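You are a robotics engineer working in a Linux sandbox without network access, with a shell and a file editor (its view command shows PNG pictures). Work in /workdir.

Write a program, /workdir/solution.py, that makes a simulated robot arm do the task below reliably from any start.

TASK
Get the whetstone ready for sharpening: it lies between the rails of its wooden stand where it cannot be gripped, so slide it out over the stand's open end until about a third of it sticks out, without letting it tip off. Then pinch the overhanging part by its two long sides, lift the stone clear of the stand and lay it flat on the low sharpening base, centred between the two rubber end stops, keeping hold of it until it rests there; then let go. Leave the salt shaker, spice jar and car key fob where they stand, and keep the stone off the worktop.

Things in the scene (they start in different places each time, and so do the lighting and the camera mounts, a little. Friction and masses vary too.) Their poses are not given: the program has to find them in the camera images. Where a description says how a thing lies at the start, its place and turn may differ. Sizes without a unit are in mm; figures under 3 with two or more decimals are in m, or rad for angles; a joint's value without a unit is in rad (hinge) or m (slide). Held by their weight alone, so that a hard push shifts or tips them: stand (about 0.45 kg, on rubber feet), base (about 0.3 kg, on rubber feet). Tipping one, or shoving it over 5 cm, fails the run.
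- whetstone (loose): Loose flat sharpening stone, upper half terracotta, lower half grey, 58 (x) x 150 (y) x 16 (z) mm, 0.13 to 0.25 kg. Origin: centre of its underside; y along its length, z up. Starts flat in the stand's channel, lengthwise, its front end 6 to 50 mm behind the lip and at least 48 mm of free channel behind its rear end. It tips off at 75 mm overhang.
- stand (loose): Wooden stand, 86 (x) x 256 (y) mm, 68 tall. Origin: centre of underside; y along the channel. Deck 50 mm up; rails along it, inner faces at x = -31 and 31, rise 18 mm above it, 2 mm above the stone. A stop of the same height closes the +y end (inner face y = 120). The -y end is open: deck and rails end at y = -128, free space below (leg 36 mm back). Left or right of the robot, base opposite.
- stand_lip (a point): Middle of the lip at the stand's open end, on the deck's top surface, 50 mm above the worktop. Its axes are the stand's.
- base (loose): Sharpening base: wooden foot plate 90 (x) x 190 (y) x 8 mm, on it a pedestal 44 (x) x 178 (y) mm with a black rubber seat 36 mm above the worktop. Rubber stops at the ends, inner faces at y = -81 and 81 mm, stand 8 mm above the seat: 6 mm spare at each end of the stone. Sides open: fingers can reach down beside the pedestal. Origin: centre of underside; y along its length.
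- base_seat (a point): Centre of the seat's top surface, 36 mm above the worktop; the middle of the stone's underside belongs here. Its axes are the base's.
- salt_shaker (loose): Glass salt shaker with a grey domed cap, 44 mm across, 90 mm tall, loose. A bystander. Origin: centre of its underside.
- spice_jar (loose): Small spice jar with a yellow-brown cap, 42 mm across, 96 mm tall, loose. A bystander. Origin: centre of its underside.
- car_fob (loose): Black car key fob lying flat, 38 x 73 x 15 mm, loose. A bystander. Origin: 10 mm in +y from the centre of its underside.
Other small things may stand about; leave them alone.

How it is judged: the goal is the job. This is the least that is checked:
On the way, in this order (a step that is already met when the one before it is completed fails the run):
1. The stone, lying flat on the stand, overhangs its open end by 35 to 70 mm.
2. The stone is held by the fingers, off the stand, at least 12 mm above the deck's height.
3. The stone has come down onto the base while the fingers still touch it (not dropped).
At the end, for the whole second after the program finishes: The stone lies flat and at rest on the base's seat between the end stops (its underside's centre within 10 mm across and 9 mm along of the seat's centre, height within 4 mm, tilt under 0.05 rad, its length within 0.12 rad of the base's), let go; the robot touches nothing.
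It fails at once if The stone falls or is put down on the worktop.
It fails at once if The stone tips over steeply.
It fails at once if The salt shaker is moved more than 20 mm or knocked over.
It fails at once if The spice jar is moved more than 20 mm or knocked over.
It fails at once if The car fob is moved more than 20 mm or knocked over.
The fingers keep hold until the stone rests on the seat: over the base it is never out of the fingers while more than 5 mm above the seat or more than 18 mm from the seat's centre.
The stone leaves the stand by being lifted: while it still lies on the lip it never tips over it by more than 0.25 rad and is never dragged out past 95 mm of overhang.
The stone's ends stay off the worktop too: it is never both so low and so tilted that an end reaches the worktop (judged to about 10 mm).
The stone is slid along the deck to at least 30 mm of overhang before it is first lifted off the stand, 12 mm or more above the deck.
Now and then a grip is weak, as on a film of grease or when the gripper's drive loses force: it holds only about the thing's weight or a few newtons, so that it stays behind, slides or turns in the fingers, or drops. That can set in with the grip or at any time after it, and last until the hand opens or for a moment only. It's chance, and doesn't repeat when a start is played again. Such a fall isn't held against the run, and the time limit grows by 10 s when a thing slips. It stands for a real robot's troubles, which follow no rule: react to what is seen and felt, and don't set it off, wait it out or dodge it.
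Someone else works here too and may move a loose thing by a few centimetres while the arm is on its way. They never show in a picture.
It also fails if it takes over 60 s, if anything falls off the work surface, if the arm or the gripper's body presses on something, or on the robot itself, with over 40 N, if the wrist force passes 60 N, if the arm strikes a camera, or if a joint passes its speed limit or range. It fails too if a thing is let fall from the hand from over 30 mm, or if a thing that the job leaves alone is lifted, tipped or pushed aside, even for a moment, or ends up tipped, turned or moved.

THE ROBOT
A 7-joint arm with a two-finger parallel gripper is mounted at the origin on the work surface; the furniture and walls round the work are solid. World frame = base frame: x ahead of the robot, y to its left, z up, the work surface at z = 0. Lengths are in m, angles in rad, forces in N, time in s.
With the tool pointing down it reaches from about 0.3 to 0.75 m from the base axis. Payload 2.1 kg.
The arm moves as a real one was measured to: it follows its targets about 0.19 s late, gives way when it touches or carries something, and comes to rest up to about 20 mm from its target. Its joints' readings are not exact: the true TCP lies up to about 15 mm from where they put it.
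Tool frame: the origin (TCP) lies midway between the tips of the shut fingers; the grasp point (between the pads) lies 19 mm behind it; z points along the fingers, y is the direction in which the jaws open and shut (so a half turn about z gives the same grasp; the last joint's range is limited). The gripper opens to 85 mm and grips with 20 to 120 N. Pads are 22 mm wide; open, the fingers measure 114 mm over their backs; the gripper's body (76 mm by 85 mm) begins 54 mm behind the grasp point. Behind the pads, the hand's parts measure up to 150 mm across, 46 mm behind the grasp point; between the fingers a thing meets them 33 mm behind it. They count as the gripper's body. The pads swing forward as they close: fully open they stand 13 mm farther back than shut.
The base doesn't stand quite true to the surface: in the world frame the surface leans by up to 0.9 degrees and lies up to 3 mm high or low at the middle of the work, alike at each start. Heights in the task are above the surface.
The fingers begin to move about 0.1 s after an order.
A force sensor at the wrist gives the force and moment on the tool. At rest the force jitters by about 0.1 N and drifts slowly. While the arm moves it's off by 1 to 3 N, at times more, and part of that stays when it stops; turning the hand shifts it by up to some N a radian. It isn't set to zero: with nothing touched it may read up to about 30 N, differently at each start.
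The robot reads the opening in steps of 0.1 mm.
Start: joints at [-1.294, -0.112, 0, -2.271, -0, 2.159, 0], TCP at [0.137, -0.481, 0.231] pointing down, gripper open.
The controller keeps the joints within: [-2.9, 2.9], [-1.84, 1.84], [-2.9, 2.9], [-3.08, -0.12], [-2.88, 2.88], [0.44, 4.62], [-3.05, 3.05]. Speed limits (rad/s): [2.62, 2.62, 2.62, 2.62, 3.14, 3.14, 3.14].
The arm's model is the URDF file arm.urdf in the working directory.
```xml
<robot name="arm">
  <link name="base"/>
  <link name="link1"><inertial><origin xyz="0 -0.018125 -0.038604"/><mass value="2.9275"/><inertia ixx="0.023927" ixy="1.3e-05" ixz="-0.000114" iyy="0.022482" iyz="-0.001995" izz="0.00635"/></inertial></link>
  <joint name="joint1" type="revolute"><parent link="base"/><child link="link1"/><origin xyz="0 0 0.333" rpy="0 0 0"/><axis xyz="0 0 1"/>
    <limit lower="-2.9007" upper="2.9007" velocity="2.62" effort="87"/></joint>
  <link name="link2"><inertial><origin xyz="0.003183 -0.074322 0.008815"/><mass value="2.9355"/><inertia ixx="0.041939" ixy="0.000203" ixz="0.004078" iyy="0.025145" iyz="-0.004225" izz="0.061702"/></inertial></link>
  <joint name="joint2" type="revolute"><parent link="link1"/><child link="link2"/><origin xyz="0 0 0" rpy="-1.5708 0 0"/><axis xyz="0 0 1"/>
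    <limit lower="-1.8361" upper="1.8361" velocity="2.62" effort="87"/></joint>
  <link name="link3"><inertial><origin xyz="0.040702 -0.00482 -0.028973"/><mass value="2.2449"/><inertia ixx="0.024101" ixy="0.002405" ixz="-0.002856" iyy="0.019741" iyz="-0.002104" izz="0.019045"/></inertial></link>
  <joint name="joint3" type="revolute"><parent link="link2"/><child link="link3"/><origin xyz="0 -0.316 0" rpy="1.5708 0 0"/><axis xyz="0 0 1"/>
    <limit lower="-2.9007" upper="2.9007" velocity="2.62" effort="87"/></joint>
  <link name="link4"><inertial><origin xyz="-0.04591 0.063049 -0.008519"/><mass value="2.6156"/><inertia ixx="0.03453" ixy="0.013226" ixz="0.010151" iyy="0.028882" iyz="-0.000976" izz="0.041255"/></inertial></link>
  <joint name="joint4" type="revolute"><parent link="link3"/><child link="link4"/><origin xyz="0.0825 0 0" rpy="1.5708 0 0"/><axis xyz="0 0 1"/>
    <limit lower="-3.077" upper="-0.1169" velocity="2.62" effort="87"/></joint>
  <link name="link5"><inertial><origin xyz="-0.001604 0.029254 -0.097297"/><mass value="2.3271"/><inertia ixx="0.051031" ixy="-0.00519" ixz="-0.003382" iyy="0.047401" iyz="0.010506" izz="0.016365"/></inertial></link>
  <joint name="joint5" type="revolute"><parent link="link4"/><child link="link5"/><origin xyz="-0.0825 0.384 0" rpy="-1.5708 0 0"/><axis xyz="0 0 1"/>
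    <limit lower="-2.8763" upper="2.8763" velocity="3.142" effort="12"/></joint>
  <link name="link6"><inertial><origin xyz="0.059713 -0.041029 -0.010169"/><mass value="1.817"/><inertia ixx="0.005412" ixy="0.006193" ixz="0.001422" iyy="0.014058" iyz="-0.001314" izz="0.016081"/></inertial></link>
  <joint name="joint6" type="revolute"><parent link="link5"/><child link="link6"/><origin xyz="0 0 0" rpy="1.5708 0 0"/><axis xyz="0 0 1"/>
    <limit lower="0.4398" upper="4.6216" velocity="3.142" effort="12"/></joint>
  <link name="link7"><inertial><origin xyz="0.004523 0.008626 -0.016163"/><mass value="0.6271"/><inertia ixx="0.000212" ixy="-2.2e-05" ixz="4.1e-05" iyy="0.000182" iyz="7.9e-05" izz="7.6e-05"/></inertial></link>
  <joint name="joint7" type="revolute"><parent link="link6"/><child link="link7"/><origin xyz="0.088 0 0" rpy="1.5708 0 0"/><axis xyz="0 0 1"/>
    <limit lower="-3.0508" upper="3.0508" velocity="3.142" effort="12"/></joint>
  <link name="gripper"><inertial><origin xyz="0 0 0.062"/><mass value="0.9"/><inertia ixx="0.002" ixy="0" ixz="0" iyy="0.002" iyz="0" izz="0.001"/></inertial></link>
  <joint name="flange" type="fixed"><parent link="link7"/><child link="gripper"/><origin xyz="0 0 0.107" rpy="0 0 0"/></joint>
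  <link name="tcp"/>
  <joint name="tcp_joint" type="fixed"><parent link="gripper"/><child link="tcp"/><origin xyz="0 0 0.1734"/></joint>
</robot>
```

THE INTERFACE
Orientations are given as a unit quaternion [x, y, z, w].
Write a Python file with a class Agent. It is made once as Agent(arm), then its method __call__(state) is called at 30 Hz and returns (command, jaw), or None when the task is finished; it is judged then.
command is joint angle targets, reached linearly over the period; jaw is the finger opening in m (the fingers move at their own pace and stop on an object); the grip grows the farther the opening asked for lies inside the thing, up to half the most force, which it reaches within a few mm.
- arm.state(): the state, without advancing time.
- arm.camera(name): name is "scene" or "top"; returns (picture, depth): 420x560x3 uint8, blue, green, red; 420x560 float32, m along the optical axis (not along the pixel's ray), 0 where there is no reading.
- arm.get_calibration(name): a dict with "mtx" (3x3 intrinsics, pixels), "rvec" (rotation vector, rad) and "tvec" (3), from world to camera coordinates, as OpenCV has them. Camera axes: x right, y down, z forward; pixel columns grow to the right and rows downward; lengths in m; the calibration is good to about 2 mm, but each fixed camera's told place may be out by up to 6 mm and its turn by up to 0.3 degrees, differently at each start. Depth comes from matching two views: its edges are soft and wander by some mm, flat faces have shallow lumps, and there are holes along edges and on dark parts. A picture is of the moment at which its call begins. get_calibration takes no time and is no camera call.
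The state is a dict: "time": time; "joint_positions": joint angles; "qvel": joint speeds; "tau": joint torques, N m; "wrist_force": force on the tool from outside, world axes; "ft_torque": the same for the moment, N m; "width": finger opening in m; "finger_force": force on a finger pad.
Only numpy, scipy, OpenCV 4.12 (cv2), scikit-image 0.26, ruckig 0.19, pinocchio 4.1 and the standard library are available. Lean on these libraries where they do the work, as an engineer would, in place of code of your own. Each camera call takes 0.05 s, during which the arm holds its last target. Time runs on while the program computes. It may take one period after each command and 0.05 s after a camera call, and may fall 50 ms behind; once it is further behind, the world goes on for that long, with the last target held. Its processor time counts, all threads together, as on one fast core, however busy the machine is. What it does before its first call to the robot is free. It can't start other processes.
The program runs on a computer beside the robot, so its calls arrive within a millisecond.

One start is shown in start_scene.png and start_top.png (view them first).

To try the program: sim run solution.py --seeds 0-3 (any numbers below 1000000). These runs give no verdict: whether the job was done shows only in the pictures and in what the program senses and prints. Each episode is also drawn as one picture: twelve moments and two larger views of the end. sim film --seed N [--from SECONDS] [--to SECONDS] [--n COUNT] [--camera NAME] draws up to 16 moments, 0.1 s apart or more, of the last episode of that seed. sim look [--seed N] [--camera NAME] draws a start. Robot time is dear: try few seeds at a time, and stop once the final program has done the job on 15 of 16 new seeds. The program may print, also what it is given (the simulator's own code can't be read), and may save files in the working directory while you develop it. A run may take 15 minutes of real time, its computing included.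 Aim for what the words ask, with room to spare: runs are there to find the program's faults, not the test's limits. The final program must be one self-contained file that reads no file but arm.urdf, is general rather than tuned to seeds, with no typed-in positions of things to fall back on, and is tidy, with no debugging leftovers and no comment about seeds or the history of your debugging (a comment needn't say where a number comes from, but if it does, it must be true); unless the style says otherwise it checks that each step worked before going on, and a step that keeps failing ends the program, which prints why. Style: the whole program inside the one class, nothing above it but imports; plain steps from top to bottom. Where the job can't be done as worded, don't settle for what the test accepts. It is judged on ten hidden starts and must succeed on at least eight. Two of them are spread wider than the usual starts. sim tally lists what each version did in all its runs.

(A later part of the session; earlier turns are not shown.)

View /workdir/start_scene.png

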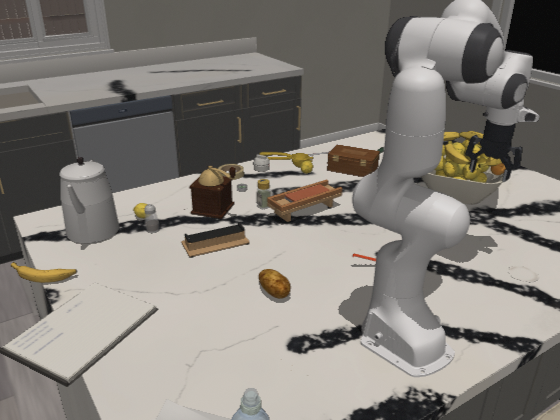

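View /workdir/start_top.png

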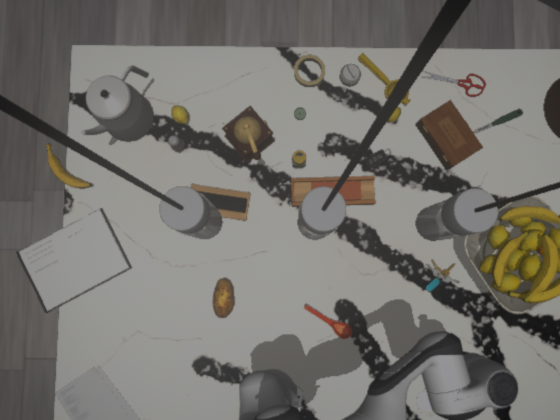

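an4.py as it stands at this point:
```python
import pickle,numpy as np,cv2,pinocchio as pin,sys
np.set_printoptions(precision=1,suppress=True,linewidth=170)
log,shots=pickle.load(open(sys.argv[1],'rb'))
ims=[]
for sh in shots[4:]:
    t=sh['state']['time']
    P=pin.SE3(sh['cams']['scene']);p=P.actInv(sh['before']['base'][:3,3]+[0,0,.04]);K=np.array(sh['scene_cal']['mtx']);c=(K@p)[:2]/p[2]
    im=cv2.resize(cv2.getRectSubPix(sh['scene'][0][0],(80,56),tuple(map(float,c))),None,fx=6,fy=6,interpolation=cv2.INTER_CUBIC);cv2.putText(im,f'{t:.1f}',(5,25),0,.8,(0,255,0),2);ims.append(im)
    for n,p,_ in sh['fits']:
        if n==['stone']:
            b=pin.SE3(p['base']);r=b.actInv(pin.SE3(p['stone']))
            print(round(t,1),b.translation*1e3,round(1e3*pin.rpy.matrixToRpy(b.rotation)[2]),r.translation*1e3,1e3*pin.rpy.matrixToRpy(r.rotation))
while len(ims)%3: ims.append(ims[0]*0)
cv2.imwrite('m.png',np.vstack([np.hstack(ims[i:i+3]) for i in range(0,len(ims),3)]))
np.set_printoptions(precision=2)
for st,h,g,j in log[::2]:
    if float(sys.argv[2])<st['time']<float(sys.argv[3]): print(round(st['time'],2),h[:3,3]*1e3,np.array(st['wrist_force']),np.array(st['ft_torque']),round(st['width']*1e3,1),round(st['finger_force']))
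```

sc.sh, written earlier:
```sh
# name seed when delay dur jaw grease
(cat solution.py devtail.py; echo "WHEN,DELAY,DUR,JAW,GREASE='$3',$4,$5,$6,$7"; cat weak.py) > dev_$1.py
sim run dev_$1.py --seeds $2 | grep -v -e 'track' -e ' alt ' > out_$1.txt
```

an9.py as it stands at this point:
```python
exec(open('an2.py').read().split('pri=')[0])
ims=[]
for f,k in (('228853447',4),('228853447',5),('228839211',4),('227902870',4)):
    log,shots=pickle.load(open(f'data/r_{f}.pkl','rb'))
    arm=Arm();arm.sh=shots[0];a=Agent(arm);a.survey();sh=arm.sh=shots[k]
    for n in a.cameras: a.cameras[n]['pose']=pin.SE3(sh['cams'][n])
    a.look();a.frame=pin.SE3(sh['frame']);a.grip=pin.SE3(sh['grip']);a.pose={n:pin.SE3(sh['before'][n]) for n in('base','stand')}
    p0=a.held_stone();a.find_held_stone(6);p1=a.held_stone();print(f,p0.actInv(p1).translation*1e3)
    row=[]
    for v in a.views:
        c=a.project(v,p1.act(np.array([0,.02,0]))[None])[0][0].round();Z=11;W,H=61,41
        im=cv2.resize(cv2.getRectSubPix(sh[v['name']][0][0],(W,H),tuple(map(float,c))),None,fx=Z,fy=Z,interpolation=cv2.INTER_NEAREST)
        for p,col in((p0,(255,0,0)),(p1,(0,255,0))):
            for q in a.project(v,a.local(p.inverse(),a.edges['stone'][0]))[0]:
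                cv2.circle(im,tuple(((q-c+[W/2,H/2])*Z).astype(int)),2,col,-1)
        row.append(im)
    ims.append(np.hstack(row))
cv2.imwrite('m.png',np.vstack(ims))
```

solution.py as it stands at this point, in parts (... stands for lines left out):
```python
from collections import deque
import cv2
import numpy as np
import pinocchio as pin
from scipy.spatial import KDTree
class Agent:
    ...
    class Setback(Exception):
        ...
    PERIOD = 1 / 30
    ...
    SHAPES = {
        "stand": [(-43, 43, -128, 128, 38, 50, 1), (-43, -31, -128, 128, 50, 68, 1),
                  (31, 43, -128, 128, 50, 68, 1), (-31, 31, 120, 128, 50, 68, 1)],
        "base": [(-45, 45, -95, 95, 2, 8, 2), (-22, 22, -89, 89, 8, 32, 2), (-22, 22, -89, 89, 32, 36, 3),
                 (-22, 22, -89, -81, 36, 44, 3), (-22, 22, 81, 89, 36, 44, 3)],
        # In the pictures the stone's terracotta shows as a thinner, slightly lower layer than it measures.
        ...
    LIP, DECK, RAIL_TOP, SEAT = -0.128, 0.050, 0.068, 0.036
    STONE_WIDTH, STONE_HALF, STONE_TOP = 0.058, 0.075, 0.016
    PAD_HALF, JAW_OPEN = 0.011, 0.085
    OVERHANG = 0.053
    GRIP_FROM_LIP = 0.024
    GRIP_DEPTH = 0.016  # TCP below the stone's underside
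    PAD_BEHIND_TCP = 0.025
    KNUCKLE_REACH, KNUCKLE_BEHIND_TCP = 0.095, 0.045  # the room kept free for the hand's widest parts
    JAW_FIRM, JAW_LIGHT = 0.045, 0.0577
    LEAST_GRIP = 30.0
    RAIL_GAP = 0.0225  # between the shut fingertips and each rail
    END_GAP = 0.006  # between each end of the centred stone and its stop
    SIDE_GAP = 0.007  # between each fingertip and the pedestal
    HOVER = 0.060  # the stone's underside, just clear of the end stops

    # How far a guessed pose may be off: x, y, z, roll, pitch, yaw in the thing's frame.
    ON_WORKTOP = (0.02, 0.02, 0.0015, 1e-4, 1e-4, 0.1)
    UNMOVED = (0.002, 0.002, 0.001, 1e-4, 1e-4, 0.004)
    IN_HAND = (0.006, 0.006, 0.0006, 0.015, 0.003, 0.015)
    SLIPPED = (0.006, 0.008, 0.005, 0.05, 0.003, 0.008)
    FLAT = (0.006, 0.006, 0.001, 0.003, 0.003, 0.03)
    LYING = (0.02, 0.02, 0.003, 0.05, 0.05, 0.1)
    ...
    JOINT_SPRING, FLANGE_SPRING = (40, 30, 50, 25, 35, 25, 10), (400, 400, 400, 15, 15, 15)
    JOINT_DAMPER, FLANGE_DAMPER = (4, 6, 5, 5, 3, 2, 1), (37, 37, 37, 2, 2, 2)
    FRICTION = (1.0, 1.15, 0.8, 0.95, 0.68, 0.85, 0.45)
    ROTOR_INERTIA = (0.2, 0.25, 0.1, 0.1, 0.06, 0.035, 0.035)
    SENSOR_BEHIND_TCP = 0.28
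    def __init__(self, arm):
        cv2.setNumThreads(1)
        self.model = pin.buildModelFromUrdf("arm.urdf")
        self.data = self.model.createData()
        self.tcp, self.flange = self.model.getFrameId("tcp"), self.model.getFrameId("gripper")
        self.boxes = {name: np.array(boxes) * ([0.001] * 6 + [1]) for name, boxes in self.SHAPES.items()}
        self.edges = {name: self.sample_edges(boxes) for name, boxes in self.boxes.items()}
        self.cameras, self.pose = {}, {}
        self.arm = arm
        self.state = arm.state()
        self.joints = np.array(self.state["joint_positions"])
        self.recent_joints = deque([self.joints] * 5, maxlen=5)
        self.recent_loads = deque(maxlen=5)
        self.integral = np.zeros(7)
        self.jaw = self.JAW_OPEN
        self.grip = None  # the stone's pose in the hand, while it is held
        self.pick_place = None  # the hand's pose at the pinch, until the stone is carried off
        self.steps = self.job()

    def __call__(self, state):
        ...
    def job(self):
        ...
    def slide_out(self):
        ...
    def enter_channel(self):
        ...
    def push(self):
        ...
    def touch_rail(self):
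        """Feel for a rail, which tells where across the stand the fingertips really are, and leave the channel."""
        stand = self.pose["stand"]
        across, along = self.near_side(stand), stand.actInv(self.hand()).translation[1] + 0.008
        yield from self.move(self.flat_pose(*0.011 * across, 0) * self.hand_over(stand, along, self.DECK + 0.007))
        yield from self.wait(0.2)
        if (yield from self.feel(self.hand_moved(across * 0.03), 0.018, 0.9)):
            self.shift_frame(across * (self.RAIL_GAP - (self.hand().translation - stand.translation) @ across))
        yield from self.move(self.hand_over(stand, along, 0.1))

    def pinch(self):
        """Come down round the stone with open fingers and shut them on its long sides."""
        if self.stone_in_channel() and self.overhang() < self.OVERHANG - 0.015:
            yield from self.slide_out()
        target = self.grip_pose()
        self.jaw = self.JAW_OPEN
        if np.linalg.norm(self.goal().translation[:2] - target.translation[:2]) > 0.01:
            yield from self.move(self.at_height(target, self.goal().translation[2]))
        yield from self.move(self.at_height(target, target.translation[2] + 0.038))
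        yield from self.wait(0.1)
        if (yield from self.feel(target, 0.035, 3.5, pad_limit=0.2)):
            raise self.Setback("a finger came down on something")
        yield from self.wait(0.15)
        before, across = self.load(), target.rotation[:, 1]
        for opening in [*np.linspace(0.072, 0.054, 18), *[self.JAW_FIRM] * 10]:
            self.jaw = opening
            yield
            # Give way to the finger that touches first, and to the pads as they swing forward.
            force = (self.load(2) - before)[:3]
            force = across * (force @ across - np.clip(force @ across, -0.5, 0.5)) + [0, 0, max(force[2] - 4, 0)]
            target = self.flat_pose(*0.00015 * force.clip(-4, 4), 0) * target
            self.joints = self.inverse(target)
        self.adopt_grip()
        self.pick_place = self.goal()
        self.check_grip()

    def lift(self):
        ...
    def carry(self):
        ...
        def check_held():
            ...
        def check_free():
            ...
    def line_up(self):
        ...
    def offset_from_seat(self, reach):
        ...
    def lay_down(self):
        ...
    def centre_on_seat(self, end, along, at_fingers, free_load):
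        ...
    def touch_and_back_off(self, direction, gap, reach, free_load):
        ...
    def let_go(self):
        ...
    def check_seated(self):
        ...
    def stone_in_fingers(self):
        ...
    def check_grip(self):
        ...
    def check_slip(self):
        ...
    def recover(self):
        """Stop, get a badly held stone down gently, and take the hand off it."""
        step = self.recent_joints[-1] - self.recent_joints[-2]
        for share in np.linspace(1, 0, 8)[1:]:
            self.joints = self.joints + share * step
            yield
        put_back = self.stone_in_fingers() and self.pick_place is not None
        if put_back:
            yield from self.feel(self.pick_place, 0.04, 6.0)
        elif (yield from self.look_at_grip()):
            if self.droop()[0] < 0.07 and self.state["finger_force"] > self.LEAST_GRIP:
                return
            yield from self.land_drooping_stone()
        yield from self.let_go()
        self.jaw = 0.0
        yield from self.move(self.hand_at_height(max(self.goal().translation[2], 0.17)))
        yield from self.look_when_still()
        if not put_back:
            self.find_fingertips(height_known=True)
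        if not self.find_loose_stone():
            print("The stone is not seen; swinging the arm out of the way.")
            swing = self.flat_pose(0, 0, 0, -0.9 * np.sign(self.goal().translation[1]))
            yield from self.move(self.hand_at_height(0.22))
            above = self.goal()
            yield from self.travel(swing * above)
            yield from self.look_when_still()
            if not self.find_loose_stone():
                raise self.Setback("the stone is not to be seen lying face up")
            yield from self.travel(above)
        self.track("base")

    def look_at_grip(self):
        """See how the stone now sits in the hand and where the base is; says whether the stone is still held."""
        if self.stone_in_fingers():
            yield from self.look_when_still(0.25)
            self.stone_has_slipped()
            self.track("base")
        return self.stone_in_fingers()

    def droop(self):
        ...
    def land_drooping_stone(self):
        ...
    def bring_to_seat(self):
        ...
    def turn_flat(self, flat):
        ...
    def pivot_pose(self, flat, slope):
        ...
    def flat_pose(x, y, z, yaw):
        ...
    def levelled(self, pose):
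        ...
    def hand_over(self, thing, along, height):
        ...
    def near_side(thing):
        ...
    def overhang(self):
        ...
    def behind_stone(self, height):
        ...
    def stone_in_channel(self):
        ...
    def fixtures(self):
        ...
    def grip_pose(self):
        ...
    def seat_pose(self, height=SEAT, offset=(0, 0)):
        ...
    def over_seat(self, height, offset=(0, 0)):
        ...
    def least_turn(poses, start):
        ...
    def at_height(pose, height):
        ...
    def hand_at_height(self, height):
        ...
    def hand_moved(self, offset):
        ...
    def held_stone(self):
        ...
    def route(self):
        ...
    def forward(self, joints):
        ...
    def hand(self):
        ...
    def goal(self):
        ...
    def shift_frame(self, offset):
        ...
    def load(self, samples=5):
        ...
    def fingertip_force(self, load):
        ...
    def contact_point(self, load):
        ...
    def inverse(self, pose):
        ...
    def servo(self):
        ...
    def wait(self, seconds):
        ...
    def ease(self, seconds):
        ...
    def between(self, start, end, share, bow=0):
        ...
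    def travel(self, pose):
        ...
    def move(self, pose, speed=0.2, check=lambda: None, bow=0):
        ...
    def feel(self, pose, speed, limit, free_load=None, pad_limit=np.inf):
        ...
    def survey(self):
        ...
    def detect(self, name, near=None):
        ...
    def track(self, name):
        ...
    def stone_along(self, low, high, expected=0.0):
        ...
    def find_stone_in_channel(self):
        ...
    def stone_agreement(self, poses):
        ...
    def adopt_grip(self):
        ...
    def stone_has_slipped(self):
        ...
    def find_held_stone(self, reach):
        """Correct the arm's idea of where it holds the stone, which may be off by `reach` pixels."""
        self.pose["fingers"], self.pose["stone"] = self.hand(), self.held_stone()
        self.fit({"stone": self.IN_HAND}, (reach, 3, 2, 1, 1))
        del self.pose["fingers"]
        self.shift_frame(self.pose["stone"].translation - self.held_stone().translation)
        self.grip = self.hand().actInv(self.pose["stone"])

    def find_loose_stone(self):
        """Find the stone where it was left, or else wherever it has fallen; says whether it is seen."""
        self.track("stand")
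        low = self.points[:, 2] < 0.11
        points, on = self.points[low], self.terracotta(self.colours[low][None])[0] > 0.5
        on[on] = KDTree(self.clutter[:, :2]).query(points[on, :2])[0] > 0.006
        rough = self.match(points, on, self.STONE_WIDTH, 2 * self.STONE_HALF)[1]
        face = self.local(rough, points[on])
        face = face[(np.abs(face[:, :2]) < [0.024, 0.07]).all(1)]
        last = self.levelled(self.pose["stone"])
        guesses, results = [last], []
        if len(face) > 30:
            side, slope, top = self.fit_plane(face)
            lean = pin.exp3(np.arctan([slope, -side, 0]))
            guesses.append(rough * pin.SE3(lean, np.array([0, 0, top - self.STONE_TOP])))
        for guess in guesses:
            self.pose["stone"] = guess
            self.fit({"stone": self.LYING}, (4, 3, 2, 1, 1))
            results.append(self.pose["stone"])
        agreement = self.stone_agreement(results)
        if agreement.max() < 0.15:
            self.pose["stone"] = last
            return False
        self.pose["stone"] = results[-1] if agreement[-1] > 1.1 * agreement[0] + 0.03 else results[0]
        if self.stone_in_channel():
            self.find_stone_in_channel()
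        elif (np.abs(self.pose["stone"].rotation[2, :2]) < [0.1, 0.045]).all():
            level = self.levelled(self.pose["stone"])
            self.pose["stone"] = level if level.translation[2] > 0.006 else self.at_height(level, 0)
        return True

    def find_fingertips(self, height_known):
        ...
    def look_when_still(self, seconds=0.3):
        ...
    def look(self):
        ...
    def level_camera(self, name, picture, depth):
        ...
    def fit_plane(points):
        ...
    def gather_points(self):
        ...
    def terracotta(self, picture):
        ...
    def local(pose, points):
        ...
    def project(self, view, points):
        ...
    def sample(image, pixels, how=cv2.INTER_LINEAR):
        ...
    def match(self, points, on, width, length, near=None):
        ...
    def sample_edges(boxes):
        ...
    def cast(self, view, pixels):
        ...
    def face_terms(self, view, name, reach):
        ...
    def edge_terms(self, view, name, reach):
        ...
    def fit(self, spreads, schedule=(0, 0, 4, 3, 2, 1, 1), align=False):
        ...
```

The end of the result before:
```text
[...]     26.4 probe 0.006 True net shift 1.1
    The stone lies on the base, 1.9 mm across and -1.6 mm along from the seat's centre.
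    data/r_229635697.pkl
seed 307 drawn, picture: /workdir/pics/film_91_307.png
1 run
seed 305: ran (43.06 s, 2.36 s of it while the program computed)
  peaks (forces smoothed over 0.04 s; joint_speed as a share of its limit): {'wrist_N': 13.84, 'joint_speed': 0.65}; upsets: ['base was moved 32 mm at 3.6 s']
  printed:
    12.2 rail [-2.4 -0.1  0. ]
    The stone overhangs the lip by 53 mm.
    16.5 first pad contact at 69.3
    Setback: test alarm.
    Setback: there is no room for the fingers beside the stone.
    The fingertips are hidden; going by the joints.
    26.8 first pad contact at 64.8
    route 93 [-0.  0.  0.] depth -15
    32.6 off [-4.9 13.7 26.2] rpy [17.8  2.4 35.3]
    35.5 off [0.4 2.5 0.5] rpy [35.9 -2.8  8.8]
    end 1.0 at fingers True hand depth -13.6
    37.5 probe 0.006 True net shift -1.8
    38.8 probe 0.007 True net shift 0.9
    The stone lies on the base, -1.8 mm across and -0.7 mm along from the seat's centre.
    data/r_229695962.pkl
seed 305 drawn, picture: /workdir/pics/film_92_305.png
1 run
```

```bash
cd /workdir && cat > an14.py <<'EOF'
exec(open('an7.py').read().split('for f in')[0])
for f,gap,side in [('228482312',23.5,1),('228477764',23.5,1),('228532107',23.5,1),('228839211',21,1),('228853447',21,1),('229238363',21,1),('229283994',21,1),('229600186',22.5,-1),('229635697',22.5,-1),('229695962',22.5,-1)]:
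    log,shots=pickle.load(open(f'data/r_{f}.pkl','rb'))
    S1=pin.SE3(shots[2]['before']['stand']);S=pin.SE3(shots[2]['fits'][-1][1]['stand']);S=pin.SE3(shots[3]['before']['stand']);ax=S.rotation[:,0]*np.sign(S.rotation[0,0])
    i=next(i for i in range(1,len(log)-30) if log[i-1][3]>.08 and abs(log[i][3]-.072)<1e-4)
    j=next((j for j in range(i,i+28) if log[j][0]['finger_force']>.25),i+27);m=np.mean([log[k][0]['ft_torque'] for k in range(j,j+3)],0)-np.mean([log[k][0]['ft_torque'] for k in range(i-5,i)],0)
    err=np.sign(np.array([m[1],-m[0],0])@ax)*(log[j][0]['width']*1e3-58)/2
    q=np.array([0,-.152,.05]);drift=(S.act(q)-S1.act(q))@ax*1e3
    print(f,'err %.1f'%err,'with true gap %.1f'%(err+side*(gap-16.5)),'drift %.1f'%drift,'yaw', 1e3*pin.rpy.matrixToRpy(S.rotation)[2].round(3),'joint3 %.2f'%log[i][0]['joint_positions'][2])
EOF
python3 an14.py; python3 an4.py data/r_229695962.pkl 0 0
```

```text
228482312 err 0.2 with true gap 7.2 drift 2.0 yaw 51.0 joint3 -0.49
228477764 err 0.2 with true gap 7.2 drift 0.1 yaw -93.0 joint3 -0.39
228532107 err -2.8 with true gap 4.2 drift -0.7 yaw -2.0 joint3 -0.30
228839211 err -0.2 with true gap 4.3 drift -0.8 yaw -164.0 joint3 -0.32
228853447 err 0.2 with true gap 4.7 drift -1.5 yaw 41.0 joint3 -0.52
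229238363 err -0.2 with true gap 4.3 drift 0.5 yaw -118.0 joint3 -0.53
229283994 err -0.2 with true gap 4.3 drift 1.5 yaw 27.0 joint3 -0.59
229600186 err 7.4 with true gap 1.4 drift 0.6 yaw -117.0 joint3 -0.53
229635697 err 11.8 with true gap 5.8 drift 1.8 yaw 201.0 joint3 -0.50
229695962 err 5.7 with true gap -0.3 drift 0.5 yaw 28.0 joint3 -0.98
23.2 [447.5 119.3  -0.4] 10 [ -39.6 -430.9   56.3] [ 8.7  0.9 36.3]
23.2 [447.5 119.3  -0.4] 10 [ -32.4 -489.1   56.3] [  29.5 -192.5  163. ]
32.6 [447.5 119.3  -0.4] 10 [-7.2 14.  65.1] [-17.7   2.1   2.9]
32.6 [447.5 119.3  -0.4] 10 [-4.8 14.1 62.1] [17.8  2.4 36.8]
35.5 [447.7 119.7  -0.5] 11 [ 0.7  1.7 35.8] [35.9 -2.8 13.5]
41.6 [447.6 119.1  -1.3] 15 [-1.8 -0.7 38. ] [  1.2  -1.9 -28.3]
```

```bash
cd /workdir && cat > e11.py <<'EOF'
exec(open('ed.py').read())
rep("RAIL_GAP = 0.0225  # between the shut fingertips and each rail","RAIL_GAP = 0.015  # from the channel's middle to where the shut fingertips feel a rail")
rep("*0.011 * across","*0.005 * across")
rep("across * 0.03), 0.018","across * 0.032), 0.018")
rep('''        self.pick_place = self.goal()
''','''        self.pick_place, self.picked_from_stand = self.goal(), self.stone_in_channel()
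''')
rep('''        self.steps = self.job()
''','''        self.picked_from_stand = False
        self.steps = self.job()
''')
sub('''        if not put_back:
            self.find_fingertips''','''    def look_at_grip''','''        if not put_back:
            self.find_fingertips(height_known=True)
        elif self.picked_from_stand:
            self.find_stone_in_channel()
            if self.stone_agreement([self.pose["stone"]])[0] > -0.05:
                return
        yield from self.search_for_stone()

    def search_for_stone(self):
        self.track("base")
        if self.find_loose_stone(least_seen=0.35):
            return
        print("The stone is not in clear view; swinging the arm out of the way.")
        yield from self.move(self.hand_at_height(0.22))
        above = self.goal()
        yield from self.travel(self.flat_pose(0, 0, 0, -0.9 * np.sign(above.translation[1])) * above)
        yield from self.look_when_still()
        seen = self.find_loose_stone(least_seen=0.15)
        yield from self.travel(above)
        if not seen:
            raise self.Setback("the stone is not to be seen lying face up")

''')
rep("def find_loose_stone(self):","def find_loose_stone(self, least_seen):")
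rep("        if agreement.max() < 0.15:\n            self.pose","        if agreement.max() < least_seen:\n            self.pose")
rep('''        """Stop, get a badly held stone down gently, and take the hand off it."""''','''        """Stop, get a badly held stone down gently, take the hand off it and see where it lies."""''')
save()
EOF
python3 e11.py; awk 'length>120{print FILENAME": "FNR": "length}' solution.py
cat solution.py devtail.py tap.py wk.py > dev.py;  sim run dev.py --seeds 305 | cut -c1-200
cat tap.py >> devtail.py; sh sc.sh A 305 carry .75 .5 .0595 0;  cp devtail0.py devtail.py; cut -c1-200 out_A.txt; cat solution.py devtail.py tap.py > dev.py; sim run dev.py --seeds 102 | cut -c1-200
```

```text
seed 305: ran (39.8 s, 1.67 s of it while the program computed)
  peaks (forces smoothed over 0.04 s; joint_speed as a share of its limit): {'wrist_N': 13.79, 'joint_speed': 0.65}; upsets: ['base was moved 32 mm at 3.6 s']
  printed:
    12.6 rail [ 5.4  0.1 -0. ]
    The stone overhangs the lip by 54 mm.
    Setback: test alarm.
    route 93 [-0.  0.  0.] depth -16
    29.8 off [-5.5  2.9 25.6] rpy [33.6  1.3  0.3]
    32.4 off [-1.7  1.3  2.3] rpy [16.2 -2.2 -8. ]
    end 1.0 at fingers False hand depth -13.8
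    34.5 probe 0.006 True net shift -1.0
    35.6 probe 0.007 True net shift -1.0
    The stone lies on the base, -1.8 mm across and -0.3 mm along from the seat's centre.
    data/r_229794990.pkl
seed 305 drawn, picture: /workdir/pics/film_93_305.png
1 run
seed 305: stopped at 60.00 s: out of time (60.0 s, 2.78 s of it while the program computed)
  peaks (forces smoothed over 0.04 s; joint_speed as a share of its limit): {'wrist_N': 13.79, 'joint_speed': 0.65}; upsets: ['base was moved 32 mm at 3.6 s']
  printed:
    12.6 rail [ 5.4  0.1 -0. ]
    The stone overhangs the lip by 54 mm.
    route 93 [-0.  0.  0.] depth -16
    Setback: the grip has lost its force.
    The fingertips missed the channel.
    The fingertips missed the channel.
    The fingertips missed the channel.
    The fingertips missed the channel.
    Setback: the stone could not be slid out over the lip.
    The fingertips missed the channel.
    The fingertips missed the channel.
    data/r_229874920.pkl
seed 305 drawn, picture: /workdir/pics/film_94_305.png
1 run
seed 102: ran (32.17 s, 1.47 s of it while the program computed)
  peaks (forces smoothed over 0.04 s; joint_speed as a share of its limit): {'wrist_N': 7.47, 'joint_speed': 0.58}; upsets: ['base was moved 26 mm at 2.0 s']
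  printed:
    12.4 rail [ 8.6 -0.7 -0.1]
    The stone overhangs the lip by 51 mm.
    route 93 [ 0.  0. -0.] depth -16
    21.9 off [ 2.9 -2.5 23. ] rpy [ 11.8  -2.1 -10.4]
    24.3 off [ 1.5 -0.2  0.3] rpy [ 5.5 -3.8  8.5]
    end -1.0 at fingers True hand depth -14.8
    26.5 probe 0.006 True net shift 1.1
    28.1 probe 0.007 True net shift 3.2
    The stone lies on the base, 1.9 mm across and -2.8 mm along from the seat's centre.
    data/r_229922535.pkl
seed 102 drawn, picture: /workdir/pics/film_95_102.png
1 run
```

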